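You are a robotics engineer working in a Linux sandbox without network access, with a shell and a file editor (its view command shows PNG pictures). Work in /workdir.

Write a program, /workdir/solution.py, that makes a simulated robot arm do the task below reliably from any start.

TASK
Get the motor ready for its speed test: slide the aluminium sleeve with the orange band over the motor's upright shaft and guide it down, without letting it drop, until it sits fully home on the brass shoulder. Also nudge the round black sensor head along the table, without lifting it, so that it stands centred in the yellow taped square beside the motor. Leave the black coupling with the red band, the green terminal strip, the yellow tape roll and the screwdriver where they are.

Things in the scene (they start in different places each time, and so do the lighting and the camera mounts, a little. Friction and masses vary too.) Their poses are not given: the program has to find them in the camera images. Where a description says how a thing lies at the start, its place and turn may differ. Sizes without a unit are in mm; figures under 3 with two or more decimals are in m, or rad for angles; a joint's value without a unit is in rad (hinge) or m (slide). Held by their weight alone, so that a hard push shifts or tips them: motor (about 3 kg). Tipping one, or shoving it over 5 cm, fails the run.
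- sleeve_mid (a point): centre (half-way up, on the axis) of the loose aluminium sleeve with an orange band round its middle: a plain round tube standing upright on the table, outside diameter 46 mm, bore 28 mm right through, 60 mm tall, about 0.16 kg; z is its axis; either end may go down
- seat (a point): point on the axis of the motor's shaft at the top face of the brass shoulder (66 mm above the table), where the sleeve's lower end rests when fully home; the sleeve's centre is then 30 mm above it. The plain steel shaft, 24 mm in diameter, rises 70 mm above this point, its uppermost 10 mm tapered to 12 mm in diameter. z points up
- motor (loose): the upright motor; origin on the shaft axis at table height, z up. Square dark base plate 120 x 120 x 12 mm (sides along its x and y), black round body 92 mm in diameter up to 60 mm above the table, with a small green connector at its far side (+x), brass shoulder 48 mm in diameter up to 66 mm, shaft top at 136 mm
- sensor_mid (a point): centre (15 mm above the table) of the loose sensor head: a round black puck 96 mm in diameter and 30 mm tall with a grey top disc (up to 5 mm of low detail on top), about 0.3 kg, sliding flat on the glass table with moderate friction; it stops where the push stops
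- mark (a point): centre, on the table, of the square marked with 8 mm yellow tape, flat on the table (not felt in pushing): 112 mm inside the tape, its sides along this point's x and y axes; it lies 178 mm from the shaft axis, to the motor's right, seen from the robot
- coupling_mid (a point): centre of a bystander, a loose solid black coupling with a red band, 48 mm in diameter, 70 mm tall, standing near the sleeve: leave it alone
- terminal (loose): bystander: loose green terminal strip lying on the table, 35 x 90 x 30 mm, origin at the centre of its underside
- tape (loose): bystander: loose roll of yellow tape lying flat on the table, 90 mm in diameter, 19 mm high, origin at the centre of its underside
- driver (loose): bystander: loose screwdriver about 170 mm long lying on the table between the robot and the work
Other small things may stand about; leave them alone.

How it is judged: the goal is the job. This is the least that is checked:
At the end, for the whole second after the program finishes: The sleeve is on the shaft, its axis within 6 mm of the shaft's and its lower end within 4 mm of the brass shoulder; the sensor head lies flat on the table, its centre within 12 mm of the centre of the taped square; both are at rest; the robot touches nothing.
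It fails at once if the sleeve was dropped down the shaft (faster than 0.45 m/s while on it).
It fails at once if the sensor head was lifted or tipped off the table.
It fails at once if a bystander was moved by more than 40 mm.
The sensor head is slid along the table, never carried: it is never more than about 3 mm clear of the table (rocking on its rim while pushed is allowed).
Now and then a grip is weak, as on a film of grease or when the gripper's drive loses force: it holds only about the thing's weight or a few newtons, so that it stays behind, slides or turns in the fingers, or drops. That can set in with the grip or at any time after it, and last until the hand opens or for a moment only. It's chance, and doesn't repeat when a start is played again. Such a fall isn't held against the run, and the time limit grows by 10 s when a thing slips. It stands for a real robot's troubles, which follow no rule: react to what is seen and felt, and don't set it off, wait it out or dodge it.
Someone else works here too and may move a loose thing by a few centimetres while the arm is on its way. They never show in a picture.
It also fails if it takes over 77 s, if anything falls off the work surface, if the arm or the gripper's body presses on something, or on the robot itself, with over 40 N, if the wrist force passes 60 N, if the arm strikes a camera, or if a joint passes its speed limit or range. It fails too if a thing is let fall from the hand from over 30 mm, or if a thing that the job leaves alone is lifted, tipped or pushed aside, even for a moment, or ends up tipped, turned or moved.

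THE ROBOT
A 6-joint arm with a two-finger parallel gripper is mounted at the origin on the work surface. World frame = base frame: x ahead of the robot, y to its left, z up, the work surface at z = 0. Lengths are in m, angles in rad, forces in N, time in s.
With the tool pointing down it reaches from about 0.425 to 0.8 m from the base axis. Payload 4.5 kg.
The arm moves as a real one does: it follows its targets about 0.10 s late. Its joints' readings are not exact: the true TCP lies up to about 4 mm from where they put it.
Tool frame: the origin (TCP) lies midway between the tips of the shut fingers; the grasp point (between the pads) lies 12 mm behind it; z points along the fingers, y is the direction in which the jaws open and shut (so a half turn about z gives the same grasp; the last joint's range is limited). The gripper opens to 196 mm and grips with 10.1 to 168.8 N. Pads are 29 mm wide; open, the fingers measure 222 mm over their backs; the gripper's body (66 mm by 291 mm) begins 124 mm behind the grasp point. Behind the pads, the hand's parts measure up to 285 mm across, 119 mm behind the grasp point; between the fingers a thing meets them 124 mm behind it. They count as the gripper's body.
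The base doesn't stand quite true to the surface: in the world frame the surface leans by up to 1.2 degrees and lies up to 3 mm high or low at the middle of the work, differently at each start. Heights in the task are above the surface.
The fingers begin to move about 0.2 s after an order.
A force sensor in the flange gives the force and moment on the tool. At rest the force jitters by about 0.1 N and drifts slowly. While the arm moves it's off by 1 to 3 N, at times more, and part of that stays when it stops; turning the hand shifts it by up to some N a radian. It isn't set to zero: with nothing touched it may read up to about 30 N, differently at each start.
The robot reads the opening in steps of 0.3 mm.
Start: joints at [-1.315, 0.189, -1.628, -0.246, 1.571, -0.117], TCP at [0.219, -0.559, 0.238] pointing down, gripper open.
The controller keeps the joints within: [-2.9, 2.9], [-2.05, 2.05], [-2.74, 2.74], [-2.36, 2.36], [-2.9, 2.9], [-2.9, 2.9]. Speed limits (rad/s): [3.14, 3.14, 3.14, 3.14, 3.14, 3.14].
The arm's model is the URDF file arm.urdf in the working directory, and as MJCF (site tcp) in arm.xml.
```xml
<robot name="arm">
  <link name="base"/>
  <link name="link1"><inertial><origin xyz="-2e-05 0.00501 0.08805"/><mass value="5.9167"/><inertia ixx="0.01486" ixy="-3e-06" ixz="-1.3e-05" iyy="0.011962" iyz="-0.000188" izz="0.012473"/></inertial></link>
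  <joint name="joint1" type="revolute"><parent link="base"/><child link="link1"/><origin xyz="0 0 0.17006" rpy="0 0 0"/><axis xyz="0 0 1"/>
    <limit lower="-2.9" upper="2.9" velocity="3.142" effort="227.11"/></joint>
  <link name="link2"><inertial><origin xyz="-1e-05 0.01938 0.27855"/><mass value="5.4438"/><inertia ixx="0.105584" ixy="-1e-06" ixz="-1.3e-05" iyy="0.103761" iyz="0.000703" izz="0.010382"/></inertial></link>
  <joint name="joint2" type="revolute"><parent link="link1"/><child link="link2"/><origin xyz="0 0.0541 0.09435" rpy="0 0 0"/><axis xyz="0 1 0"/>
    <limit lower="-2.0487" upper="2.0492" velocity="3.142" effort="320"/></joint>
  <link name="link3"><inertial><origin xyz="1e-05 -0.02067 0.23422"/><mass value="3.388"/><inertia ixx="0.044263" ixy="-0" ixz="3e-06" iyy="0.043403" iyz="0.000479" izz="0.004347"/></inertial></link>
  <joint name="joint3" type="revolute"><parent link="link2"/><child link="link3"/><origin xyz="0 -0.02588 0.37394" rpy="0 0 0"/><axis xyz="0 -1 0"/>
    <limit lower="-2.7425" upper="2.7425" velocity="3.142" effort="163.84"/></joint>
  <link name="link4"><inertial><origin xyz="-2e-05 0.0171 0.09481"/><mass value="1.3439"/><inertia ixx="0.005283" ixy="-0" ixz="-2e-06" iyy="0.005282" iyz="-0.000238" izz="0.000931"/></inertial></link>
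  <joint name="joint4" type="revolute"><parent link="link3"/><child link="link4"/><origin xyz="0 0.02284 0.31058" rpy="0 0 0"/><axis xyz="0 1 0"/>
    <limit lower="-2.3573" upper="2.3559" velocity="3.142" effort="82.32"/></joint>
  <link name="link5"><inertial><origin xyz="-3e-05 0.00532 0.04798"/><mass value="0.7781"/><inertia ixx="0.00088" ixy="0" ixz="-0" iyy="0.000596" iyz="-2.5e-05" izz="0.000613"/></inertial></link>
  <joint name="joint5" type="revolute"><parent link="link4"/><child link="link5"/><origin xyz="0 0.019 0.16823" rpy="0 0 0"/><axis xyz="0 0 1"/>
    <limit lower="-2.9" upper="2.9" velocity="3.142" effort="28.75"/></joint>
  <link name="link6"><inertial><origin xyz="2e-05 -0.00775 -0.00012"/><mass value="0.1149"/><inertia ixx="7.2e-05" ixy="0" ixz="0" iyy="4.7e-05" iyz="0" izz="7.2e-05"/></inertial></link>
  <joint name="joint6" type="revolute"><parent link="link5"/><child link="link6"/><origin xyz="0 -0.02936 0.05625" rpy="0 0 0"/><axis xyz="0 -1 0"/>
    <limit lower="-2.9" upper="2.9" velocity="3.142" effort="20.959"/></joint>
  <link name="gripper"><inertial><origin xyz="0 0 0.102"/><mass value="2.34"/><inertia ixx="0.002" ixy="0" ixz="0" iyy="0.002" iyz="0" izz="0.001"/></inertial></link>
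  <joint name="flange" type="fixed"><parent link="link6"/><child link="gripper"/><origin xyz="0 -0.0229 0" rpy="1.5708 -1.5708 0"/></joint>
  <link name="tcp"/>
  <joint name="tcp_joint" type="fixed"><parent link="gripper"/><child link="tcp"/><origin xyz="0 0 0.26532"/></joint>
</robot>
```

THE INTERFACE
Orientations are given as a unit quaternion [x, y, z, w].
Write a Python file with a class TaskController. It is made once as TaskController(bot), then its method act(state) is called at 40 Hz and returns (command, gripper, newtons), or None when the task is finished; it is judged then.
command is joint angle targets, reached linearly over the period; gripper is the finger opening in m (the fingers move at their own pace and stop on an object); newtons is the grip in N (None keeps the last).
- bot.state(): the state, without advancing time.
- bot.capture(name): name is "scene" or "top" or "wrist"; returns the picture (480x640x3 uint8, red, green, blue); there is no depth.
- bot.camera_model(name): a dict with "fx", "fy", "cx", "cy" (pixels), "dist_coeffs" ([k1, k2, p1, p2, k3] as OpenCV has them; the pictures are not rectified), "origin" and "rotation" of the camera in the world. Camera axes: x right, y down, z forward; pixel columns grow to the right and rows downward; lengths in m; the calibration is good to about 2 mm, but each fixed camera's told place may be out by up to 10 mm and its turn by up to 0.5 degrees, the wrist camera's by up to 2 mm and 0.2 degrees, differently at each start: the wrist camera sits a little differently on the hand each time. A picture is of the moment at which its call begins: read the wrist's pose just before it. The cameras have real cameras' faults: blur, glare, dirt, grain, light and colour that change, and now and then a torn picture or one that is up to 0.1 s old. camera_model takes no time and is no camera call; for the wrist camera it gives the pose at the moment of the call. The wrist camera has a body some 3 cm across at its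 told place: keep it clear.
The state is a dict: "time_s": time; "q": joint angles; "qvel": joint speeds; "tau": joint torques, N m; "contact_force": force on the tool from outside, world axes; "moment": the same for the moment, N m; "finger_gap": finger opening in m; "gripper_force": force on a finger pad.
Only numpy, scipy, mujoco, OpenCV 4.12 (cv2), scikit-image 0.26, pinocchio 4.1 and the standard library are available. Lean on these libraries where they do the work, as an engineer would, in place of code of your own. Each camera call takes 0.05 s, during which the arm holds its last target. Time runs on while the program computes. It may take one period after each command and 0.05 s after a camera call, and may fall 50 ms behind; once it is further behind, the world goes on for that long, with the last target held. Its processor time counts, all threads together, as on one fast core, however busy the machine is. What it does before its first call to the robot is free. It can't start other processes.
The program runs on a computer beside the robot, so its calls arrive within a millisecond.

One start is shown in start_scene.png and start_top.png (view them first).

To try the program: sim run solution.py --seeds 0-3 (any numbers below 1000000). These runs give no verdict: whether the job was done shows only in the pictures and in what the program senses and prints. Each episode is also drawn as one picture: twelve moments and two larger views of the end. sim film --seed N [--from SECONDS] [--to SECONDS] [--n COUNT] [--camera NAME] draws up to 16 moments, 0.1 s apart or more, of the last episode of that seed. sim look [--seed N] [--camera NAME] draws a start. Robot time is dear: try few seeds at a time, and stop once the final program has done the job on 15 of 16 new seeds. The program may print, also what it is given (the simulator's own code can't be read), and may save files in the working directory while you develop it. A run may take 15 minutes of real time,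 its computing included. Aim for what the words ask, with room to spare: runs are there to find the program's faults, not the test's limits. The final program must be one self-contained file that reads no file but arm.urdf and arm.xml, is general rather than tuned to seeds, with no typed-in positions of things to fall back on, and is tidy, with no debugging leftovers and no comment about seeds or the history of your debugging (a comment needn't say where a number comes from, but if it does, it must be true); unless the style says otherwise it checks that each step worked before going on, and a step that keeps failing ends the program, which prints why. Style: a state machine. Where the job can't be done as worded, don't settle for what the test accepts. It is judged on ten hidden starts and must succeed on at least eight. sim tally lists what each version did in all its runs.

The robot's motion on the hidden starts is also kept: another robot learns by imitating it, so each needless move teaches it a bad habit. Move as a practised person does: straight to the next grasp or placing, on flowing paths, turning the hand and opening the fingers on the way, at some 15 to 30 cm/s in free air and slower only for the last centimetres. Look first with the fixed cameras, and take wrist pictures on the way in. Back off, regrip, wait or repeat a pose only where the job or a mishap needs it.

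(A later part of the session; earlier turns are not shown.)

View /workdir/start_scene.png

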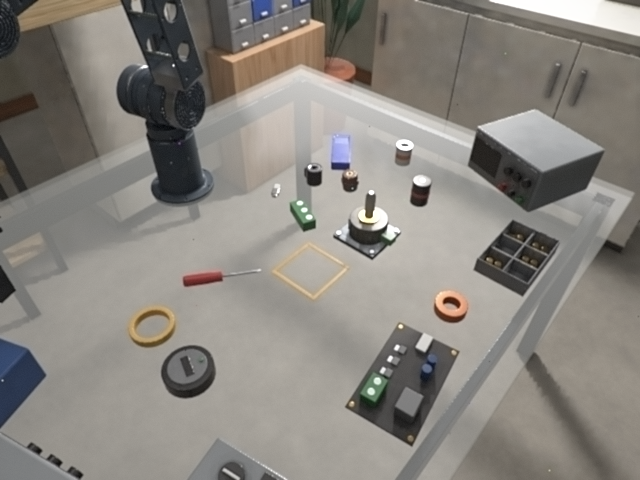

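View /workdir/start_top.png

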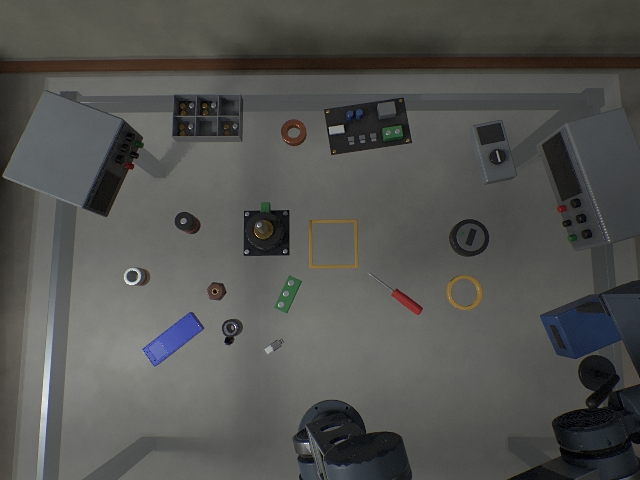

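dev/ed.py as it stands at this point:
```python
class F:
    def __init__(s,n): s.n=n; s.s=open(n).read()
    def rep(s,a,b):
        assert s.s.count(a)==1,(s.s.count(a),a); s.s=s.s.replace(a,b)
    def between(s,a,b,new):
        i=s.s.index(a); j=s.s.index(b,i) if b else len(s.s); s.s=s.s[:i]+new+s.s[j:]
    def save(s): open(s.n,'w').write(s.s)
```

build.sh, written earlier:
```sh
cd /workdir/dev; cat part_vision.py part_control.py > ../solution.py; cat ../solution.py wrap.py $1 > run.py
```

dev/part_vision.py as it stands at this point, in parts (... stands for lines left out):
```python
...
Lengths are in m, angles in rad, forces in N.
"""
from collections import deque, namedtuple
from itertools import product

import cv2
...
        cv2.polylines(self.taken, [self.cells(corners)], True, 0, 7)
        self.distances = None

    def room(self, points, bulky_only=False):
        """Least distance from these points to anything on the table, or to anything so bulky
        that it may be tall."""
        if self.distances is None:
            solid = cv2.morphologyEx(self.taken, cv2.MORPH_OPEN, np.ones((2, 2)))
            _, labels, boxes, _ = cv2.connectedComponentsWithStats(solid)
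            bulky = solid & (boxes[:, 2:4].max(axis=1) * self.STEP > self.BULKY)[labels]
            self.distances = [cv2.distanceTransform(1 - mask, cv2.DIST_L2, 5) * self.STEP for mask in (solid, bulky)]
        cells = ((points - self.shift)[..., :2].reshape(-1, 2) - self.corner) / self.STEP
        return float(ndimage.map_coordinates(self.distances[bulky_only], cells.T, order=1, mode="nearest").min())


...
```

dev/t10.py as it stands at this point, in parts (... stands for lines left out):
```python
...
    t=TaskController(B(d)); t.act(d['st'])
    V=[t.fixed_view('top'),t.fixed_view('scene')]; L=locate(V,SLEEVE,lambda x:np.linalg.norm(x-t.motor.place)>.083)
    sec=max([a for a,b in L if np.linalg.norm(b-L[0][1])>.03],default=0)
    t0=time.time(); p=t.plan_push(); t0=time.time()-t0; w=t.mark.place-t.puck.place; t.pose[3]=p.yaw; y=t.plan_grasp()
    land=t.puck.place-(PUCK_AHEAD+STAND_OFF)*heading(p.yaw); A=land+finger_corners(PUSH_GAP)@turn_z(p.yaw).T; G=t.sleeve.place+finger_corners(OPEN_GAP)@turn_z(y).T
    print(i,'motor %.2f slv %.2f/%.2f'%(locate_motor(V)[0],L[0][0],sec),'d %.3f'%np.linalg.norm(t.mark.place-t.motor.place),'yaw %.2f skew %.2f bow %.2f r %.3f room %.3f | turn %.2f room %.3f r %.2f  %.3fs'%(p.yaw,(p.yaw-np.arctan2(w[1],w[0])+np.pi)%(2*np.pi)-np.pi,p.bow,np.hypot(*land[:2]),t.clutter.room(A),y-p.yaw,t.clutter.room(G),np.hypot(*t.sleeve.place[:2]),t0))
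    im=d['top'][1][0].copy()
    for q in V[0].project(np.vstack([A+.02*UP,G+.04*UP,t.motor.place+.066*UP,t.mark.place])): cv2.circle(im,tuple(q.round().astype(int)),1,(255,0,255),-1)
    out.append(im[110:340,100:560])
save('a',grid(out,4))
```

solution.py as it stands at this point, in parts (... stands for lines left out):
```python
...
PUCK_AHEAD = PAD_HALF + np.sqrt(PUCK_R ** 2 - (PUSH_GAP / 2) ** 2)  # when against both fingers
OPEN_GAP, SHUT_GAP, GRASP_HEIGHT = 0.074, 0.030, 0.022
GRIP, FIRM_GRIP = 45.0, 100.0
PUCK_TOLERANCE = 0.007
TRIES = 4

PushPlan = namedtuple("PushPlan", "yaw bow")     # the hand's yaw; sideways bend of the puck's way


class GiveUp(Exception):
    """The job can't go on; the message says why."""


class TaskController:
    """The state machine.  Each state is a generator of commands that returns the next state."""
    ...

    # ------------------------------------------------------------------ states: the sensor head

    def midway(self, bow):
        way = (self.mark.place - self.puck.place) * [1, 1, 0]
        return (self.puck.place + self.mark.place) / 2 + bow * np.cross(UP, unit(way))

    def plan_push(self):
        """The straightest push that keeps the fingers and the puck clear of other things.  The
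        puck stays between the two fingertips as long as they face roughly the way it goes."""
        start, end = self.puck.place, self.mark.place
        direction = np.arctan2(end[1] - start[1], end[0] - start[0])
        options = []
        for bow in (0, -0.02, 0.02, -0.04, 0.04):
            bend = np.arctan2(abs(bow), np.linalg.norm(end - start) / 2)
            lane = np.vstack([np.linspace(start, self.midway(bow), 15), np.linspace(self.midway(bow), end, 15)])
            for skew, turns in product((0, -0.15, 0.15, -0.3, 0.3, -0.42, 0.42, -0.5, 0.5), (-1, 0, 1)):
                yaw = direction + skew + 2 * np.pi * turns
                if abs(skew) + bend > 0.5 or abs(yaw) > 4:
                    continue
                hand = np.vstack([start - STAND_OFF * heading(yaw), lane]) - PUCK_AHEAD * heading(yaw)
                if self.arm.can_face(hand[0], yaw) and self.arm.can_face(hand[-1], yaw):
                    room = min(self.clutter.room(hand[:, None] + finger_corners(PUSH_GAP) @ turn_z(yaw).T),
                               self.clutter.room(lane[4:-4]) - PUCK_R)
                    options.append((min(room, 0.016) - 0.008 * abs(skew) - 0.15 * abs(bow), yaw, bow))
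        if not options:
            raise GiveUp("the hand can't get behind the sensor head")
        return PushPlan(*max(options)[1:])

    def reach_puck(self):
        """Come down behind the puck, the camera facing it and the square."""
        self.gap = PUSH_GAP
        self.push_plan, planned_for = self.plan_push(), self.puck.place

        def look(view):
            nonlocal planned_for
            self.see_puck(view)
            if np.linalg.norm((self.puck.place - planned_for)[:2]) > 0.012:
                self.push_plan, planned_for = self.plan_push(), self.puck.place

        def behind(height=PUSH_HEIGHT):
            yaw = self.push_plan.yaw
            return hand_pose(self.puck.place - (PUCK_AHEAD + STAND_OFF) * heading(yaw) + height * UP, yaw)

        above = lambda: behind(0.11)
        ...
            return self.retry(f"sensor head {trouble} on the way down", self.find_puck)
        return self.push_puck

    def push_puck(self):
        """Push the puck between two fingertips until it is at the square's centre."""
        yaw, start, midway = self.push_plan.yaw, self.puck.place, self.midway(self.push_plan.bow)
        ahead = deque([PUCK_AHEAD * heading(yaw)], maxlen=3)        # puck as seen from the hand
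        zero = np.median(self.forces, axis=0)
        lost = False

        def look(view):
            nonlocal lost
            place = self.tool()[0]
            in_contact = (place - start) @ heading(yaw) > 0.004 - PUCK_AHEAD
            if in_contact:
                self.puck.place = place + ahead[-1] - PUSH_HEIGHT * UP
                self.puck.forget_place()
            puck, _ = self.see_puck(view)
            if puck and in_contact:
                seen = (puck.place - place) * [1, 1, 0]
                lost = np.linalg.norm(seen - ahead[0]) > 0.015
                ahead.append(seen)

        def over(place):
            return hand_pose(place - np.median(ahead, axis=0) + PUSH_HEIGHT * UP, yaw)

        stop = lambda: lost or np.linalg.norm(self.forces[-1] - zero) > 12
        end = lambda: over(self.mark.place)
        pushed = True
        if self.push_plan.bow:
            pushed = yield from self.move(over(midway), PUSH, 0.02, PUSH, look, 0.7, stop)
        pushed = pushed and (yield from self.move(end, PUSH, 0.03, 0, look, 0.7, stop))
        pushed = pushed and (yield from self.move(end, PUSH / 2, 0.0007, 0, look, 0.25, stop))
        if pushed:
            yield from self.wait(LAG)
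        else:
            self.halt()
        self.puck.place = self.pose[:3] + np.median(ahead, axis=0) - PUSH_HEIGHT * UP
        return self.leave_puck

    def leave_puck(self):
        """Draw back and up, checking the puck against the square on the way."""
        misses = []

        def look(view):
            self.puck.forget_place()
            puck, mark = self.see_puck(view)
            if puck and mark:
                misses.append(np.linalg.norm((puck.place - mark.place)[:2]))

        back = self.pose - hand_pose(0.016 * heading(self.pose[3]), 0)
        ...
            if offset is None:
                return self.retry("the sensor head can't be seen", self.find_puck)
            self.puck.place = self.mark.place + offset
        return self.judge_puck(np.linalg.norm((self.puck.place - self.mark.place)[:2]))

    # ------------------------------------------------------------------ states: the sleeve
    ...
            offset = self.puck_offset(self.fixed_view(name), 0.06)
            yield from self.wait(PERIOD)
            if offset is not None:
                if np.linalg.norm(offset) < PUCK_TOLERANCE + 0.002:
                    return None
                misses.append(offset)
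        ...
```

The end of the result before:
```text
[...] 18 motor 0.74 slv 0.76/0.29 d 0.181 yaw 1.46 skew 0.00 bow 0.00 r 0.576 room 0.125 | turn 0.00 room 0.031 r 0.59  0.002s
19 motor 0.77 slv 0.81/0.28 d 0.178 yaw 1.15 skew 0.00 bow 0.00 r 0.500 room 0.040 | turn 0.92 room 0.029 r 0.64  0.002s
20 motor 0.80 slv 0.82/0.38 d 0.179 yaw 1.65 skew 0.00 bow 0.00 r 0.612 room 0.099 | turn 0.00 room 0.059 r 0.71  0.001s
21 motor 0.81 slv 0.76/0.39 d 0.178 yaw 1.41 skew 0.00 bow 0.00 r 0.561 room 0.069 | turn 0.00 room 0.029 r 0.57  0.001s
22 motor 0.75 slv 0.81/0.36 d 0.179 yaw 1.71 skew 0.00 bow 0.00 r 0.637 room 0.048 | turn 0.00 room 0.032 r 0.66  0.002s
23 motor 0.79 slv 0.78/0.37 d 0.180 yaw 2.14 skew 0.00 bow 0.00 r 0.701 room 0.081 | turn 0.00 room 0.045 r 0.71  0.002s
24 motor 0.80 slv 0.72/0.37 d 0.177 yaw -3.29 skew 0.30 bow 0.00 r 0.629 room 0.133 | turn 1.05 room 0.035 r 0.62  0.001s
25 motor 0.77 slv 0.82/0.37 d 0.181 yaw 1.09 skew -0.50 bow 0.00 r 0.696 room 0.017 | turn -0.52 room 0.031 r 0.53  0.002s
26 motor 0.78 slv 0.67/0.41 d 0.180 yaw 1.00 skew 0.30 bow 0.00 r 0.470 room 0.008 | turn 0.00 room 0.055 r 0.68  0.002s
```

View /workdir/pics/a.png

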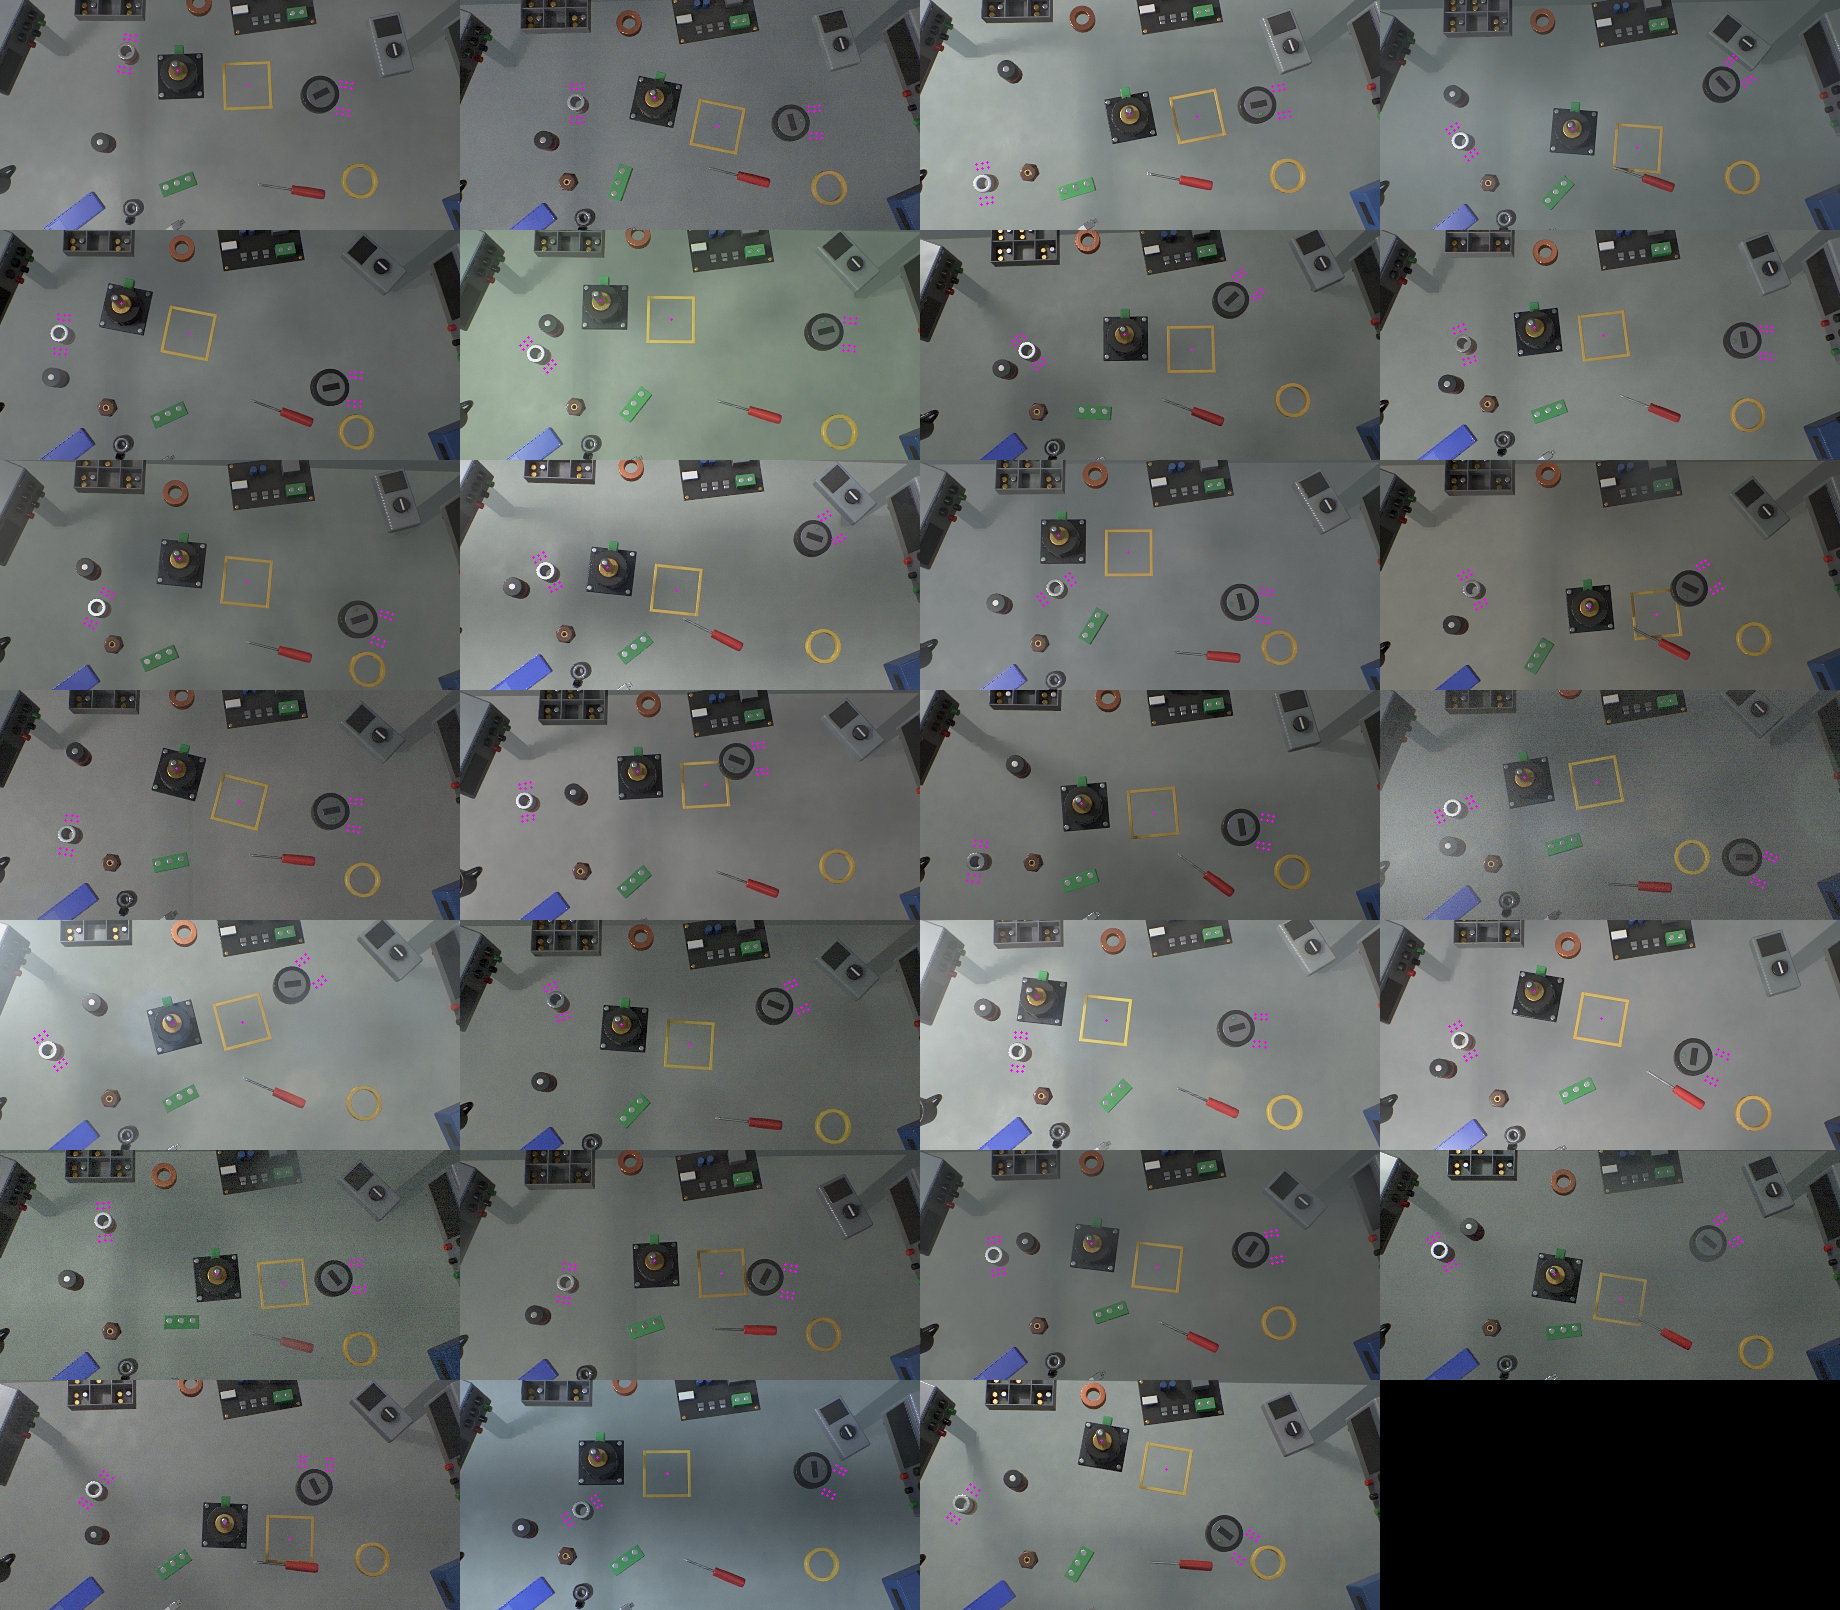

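```bash
cd /workdir/dev; python - <<'E'
from ed import F
v=F('part_vision.py')
v.rep('''    def room(self, points, bulky_only=False):
        """Least distance from these points to''','''    def room(self, points, bulky_only=False):
        return float(self.distance(points, bulky_only).min())

    def distance(self, points, bulky_only=False):
        """Distance from each point to''')
v.rep('''to anything on the table, or to anything so bulky
        that it may be tall."""''','''to anything on the table, or to anything so bulky that it
        may be tall."""''')
v.rep('return float(ndimage.map_coordinates(self.distances[bulky_only], cells.T, order=1, mode="nearest").min())','return ndimage.map_coordinates(self.distances[bulky_only], cells.T, order=1, mode="nearest")')
v.save()
c=F('part_control.py')
c.between("PushPlan = named","\n\n\nclass GiveUp","""# The puck's places along a push, the hand's yaw at each, and the end's offset from the square's centre.
PushPlan = namedtuple("PushPlan", "lane yaws aside")""")
c.between("    def midway(","    def reach_puck",'''    def plan_push(self):
        """The straightest push that keeps the fingers and the puck clear of other things.  The
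        puck stays between the two fingertips as long as they face roughly the way it goes."""
        start, margin = self.puck.place, 0.016
        asides = np.vstack([np.zeros(3)] + [ring(radius, 0, 1, RED, 12)[:, :3] for radius in (0.0025, 0.005)])
        room = np.minimum(self.clutter.distance(self.mark.place + asides), PUCK_R + 0.003)
        aside = asides[np.argmax(room - 0.3 * np.linalg.norm(asides, axis=1))]
        way = self.mark.place + aside - start
        s = np.linspace(0, 1, 25)[:, None]
        options = []
        for swing, lead in [(0, 0.5)] + list(product(np.r_[-1.5:0:0.3, 0.3:1.6:0.3], (0.25, 0.5))):
            bend = lead * turn_z(swing) @ way       # middle point of a Bezier curve
            lane = start + 2 * s * (1 - s) * bend + s ** 2 * way
            tangent = (1 - 2 * s) * bend + s * way
            room = self.clutter.distance(lane) - PUCK_R
            wanted = np.minimum(margin, np.minimum(*(
                room[i] + 0.2 * np.linalg.norm(lane - lane[i], axis=1) for i in (0, -1))))
            lane_cost = np.max(wanted - room) + 0.008 * abs(swing) * (0.75 + lead)
            for skew, turns in product((0, -0.15, 0.15, -0.3, 0.3, -0.45, 0.45), (-1, 0, 1)):
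                yaws = np.unwrap(np.arctan2(tangent[:, 1], tangent[:, 0])) + skew + 2 * np.pi * turns
                if np.abs(yaws).max() > 4:
                    continue
                forward = np.c_[np.cos(yaws), np.sin(yaws), 0 * yaws]
                hand = lane - PUCK_AHEAD * forward
                hand[0] -= STAND_OFF * forward[0]
                if self.arm.can_face(hand.T, yaws).all():
                    corners = finger_corners(PUSH_GAP)[:, None]
                    fingers = hand + corners[..., :1] * forward + corners[..., 1:2] * np.cross(UP, forward)
                    cost = lane_cost + max(0, margin - self.clutter.room(fingers)) + 0.008 * abs(skew)
                    options.append((cost, PushPlan(lane, yaws, aside)))
        if not options:
            raise GiveUp("the hand can't get behind the sensor head")
        return min(options, key=lambda option: option[0])[1]

''')
c.rep("            yaw = self.push_plan.yaw\n","            yaw = self.push_plan.yaws[0]\n")
c.between("    def push_puck(self):","    def leave_puck",'''    def push_puck(self):
        """Push the puck between two fingertips until it is at the square's centre."""
        lane, yaws, aside = self.push_plan
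        start = self.puck.place
        ahead = deque([PUCK_AHEAD * X], maxlen=3)       # the puck in the hand's level frame
        lost = False

        def expect_puck():
            place, turn = self.tool()
            level = turn_z(np.arctan2(turn[1, 0], turn[0, 0]))
            self.puck.place = place + level @ np.median(ahead, axis=0) - PUSH_HEIGHT * UP
            self.puck.forget_place()
            return place, level

        def look(view):
            nonlocal lost
            place, level = expect_puck()
            in_contact = (self.puck.place - start) @ heading(yaws[0]) > 0.004
            puck, _ = self.see_puck(view)
            if puck and in_contact:
                seen = level.T @ (puck.place - place) * [1, 1, 0]
                lost = np.linalg.norm(seen - PUCK_AHEAD * X) > 0.015
                ahead.append(seen)

        def at(i):
            share = i / (len(lane) - 1)
            place = lane[i] + (1 - share) * (start - lane[0]) + share * (self.mark.place + aside - lane[-1])
            return hand_pose(place - turn_z(yaws[i]) @ np.median(ahead, axis=0) + PUSH_HEIGHT * UP, yaws[i])

        zero, last = np.median(self.forces, axis=0), len(lane) - 1
        stop = lambda: lost or np.linalg.norm(self.forces[-1] - zero) > 12
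        pushed = True
        for i in range(1, last):
            if pushed and span(at(last) - at(i)) > 0.02:
                pushed = yield from self.move(partial(at, i), PUSH, 0.016, PUSH, look, 0.7, stop)
        pushed = pushed and (yield from self.move(partial(at, last), 0.6 * PUSH, 0.0007, 0, look, 0.25, stop))
        if pushed:
            yield from self.wait(LAG)
        else:
            self.halt()
        expect_puck()
        return self.leave_puck

''')
c.rep("(puck.place - mark.place)[:2]))","(puck.place - mark.place - self.push_plan.aside)[:2]))")
c.rep("self.judge_puck(np.linalg.norm((self.puck.place - self.mark.place)[:2]))","self.judge_puck(np.linalg.norm((self.puck.place - self.mark.place - self.push_plan.aside)[:2]))")
c.rep("if np.linalg.norm(offset) < PUCK_TOLERANCE + 0.002:","if np.linalg.norm(offset - self.push_plan.aside) < PUCK_TOLERANCE + 0.002:")
c.rep("PUCK_TOLERANCE = 0.007","PUCK_TOLERANCE = 0.005")
c.save()
v.rep("from itertools","from functools import partial\nfrom itertools"); v.save()
t=F('t10.py')
t.rep("t.pose[3]=p.yaw; y=t.plan_grasp()","t.pose[3]=p.yaws[-1]; y=t.plan_grasp(); P=p; p=namedtuple('p','yaw bow')(P.yaws[0],P.yaws[-1]-P.yaws[0])")
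t.rep("'d %.3f'%np.linalg.norm(t.mark.place-t.motor.place)","'aside',P.aside[:2]*1e3,'lane %.3f end %.3f'%(t.clutter.room(P.lane)-PUCK_R,t.clutter.room(t.mark.place)-PUCK_R)")
t.rep("t.motor.place+.066*UP,","P.lane,ring(PUCK_R,0,1,0)[:,:3]+P.lane[-1],")
t.rep("    out.append(im[110:340,100:560])","    if i in (3,9,11,13,15,24,25,26,4): out.append(cv2.resize(im[120:340,260:540],None,fx=2.3,fy=2.3,interpolation=cv2.INTER_CUBIC))")
t.rep("grid(out,4)","grid(out,3)"); t.rep("1,(255,0,255),-1)","0,(255,0,255),-1)")
t.save()
E
sh build.sh; OMP_NUM_THREADS=1 python t10.py
```

View /workdir/pics/a.png

```text
0 motor 0.79 slv 0.68/0.32 aside [0. 0.] lane 0.065 end 0.065 yaw 1.43 skew 0.00 bow 0.00 r 0.621 room 0.072 | turn 0.00 room 0.043 r 0.71  0.016s
1 motor 0.81 slv 0.82/0.37 aside [0. 0.] lane 0.058 end 0.058 yaw 1.59 skew 0.00 bow 0.00 r 0.615 room 0.079 | turn 0.00 room 0.048 r 0.61  0.014s
2 motor 0.76 slv 0.63/0.49 aside [0. 0.] lane 0.055 end 0.067 yaw 1.72 skew 0.00 bow 0.00 r 0.632 room 0.029 | turn 0.00 room 0.071 r 0.53  0.014s
3 motor 0.80 slv 0.85/0.35 aside [0. 0.] lane 0.026 end 0.026 yaw 1.14 skew -1.05 bow 0.78 r 0.697 room 0.021 | turn 0.78 room 0.043 r 0.60  0.012s
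4 motor 0.78 slv 0.85/0.32 aside [0. 0.] lane 0.030 end 0.063 yaw 1.50 skew 0.30 bow 0.00 r 0.520 room 0.017 | turn 0.00 room 0.028 r 0.67  0.015s
5 motor 0.74 slv 0.77/0.31 aside [0. 0.] lane 0.065 end 0.065 yaw 1.48 skew 0.00 bow 0.00 r 0.688 room 0.055 | turn 0.92 room 0.031 r 0.64  0.015s
6 motor 0.78 slv 0.79/0.34 aside [0. 0.] lane 0.062 end 0.069 yaw 2.27 skew -0.15 bow 0.00 r 0.732 room 0.046 | turn 0.00 room 0.039 r 0.60  0.011s
7 motor 0.79 slv 0.66/0.36 aside [0. 0.] lane 0.065 end 0.065 yaw 1.51 skew 0.00 bow 0.00 r 0.683 room 0.086 | turn 0.39 room 0.029 r 0.62  0.015s
8 motor 0.76 slv 0.84/0.35 aside [0. 0.] lane 0.029 end 0.067 yaw 1.25 skew 0.00 bow 0.00 r 0.570 room 0.019 | turn -0.13 room 0.027 r 0.55  0.015s
9 motor 0.75 slv 0.83/0.38 aside [0. 0.] lane 0.032 end 0.032 yaw 2.11 skew 0.15 bow 0.00 r 0.775 room 0.015 | turn 0.00 room 0.047 r 0.60  0.014s
10 motor 0.73 slv 0.67/0.32 aside [0. 0.] lane 0.051 end 0.065 yaw 0.82 skew -0.30 bow 0.00 r 0.480 room 0.019 | turn -0.13 room 0.027 r 0.54  0.016s
11 motor 0.83 slv 0.70/0.37 aside [0. 0.] lane 0.009 end 0.009 yaw 2.06 skew -0.15 bow 0.00 r 0.599 room 0.103 | turn 0.00 room 0.035 r 0.60  0.011s
12 motor 0.80 slv 0.73/0.48 aside [0. 0.] lane 0.066 end 0.066 yaw 1.46 skew 0.00 bow 0.00 r 0.587 room 0.074 | turn 0.00 room 0.068 r 0.59  0.015s
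13 motor 0.81 slv 0.85/0.38 aside [0. 0.] lane 0.013 end 0.066 yaw 1.44 skew -0.75 bow 0.40 r 0.672 room 0.034 | turn 0.40 room 0.068 r 0.71  0.013s
14 motor 0.76 slv 0.58/0.40 aside [0. 0.] lane 0.066 end 0.066 yaw 0.81 skew -0.60 bow 1.05 r 0.495 room 0.041 | turn 1.05 room 0.084 r 0.54  0.015s
15 motor 0.74 slv 0.83/0.36 aside [0. 0.] lane 0.035 end 0.067 yaw -0.14 skew -1.20 bow 1.72 r 0.440 room 0.046 | turn 2.50 room 0.029 r 0.63  0.016s
16 motor 0.74 slv 0.77/0.32 aside [0. 0.] lane 0.038 end 0.067 yaw 2.17 skew 0.00 bow 0.00 r 0.701 room 0.030 | turn 0.00 room 0.109 r 0.65  0.013s
17 motor 0.80 slv 0.65/0.34 aside [0. 0.] lane 0.066 end 0.066 yaw 1.97 skew 0.00 bow 0.00 r 0.690 room 0.071 | turn 0.00 room 0.032 r 0.72  0.014s
18 motor 0.74 slv 0.76/0.29 aside [0. 0.] lane 0.065 end 0.065 yaw 1.46 skew 0.00 bow 0.00 r 0.576 room 0.125 | turn 0.00 room 0.031 r 0.59  0.015s
19 motor 0.77 slv 0.81/0.28 aside [0. 0.] lane 0.027 end 0.065 yaw 1.15 skew 0.00 bow 0.00 r 0.500 room 0.040 | turn 0.92 room 0.029 r 0.64  0.016s
20 motor 0.80 slv 0.82/0.38 aside [0. 0.] lane 0.070 end 0.070 yaw 1.65 skew 0.00 bow 0.00 r 0.612 room 0.099 | turn 0.00 room 0.059 r 0.71  0.014s
21 motor 0.81 slv 0.76/0.39 aside [0. 0.] lane 0.067 end 0.067 yaw 1.41 skew 0.00 bow 0.00 r 0.561 room 0.069 | turn 0.00 room 0.029 r 0.57  0.016s
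22 motor 0.75 slv 0.81/0.36 aside [0. 0.] lane 0.067 end 0.067 yaw 1.71 skew 0.00 bow 0.00 r 0.637 room 0.048 | turn 0.00 room 0.032 r 0.66  0.015s
23 motor 0.79 slv 0.78/0.37 aside [0. 0.] lane 0.068 end 0.068 yaw 1.84 skew -0.30 bow 0.58 r 0.689 room 0.075 | turn 0.58 room 0.049 r 0.71  0.013s
24 motor 0.80 slv 0.72/0.37 aside [0. 0.] lane 0.024 end 0.024 yaw -3.29 skew 0.30 bow 0.00 r 0.629 room 0.133 | turn 1.05 room 0.035 r 0.62  0.011s
25 motor 0.77 slv 0.82/0.37 aside [0. 0.] lane 0.026 end 0.066 yaw 0.99 skew -0.60 bow 0.40 r 0.690 room 0.024 | turn -0.39 room 0.030 r 0.53  0.015s
26 motor 0.78 slv 0.67/0.41 aside [0. 0.] lane 0.028 end 0.068 yaw 1.00 skew 0.30 bow 0.00 r 0.470 room 0.008 | turn 0.00 room 0.055 r 0.68  0.017s
```

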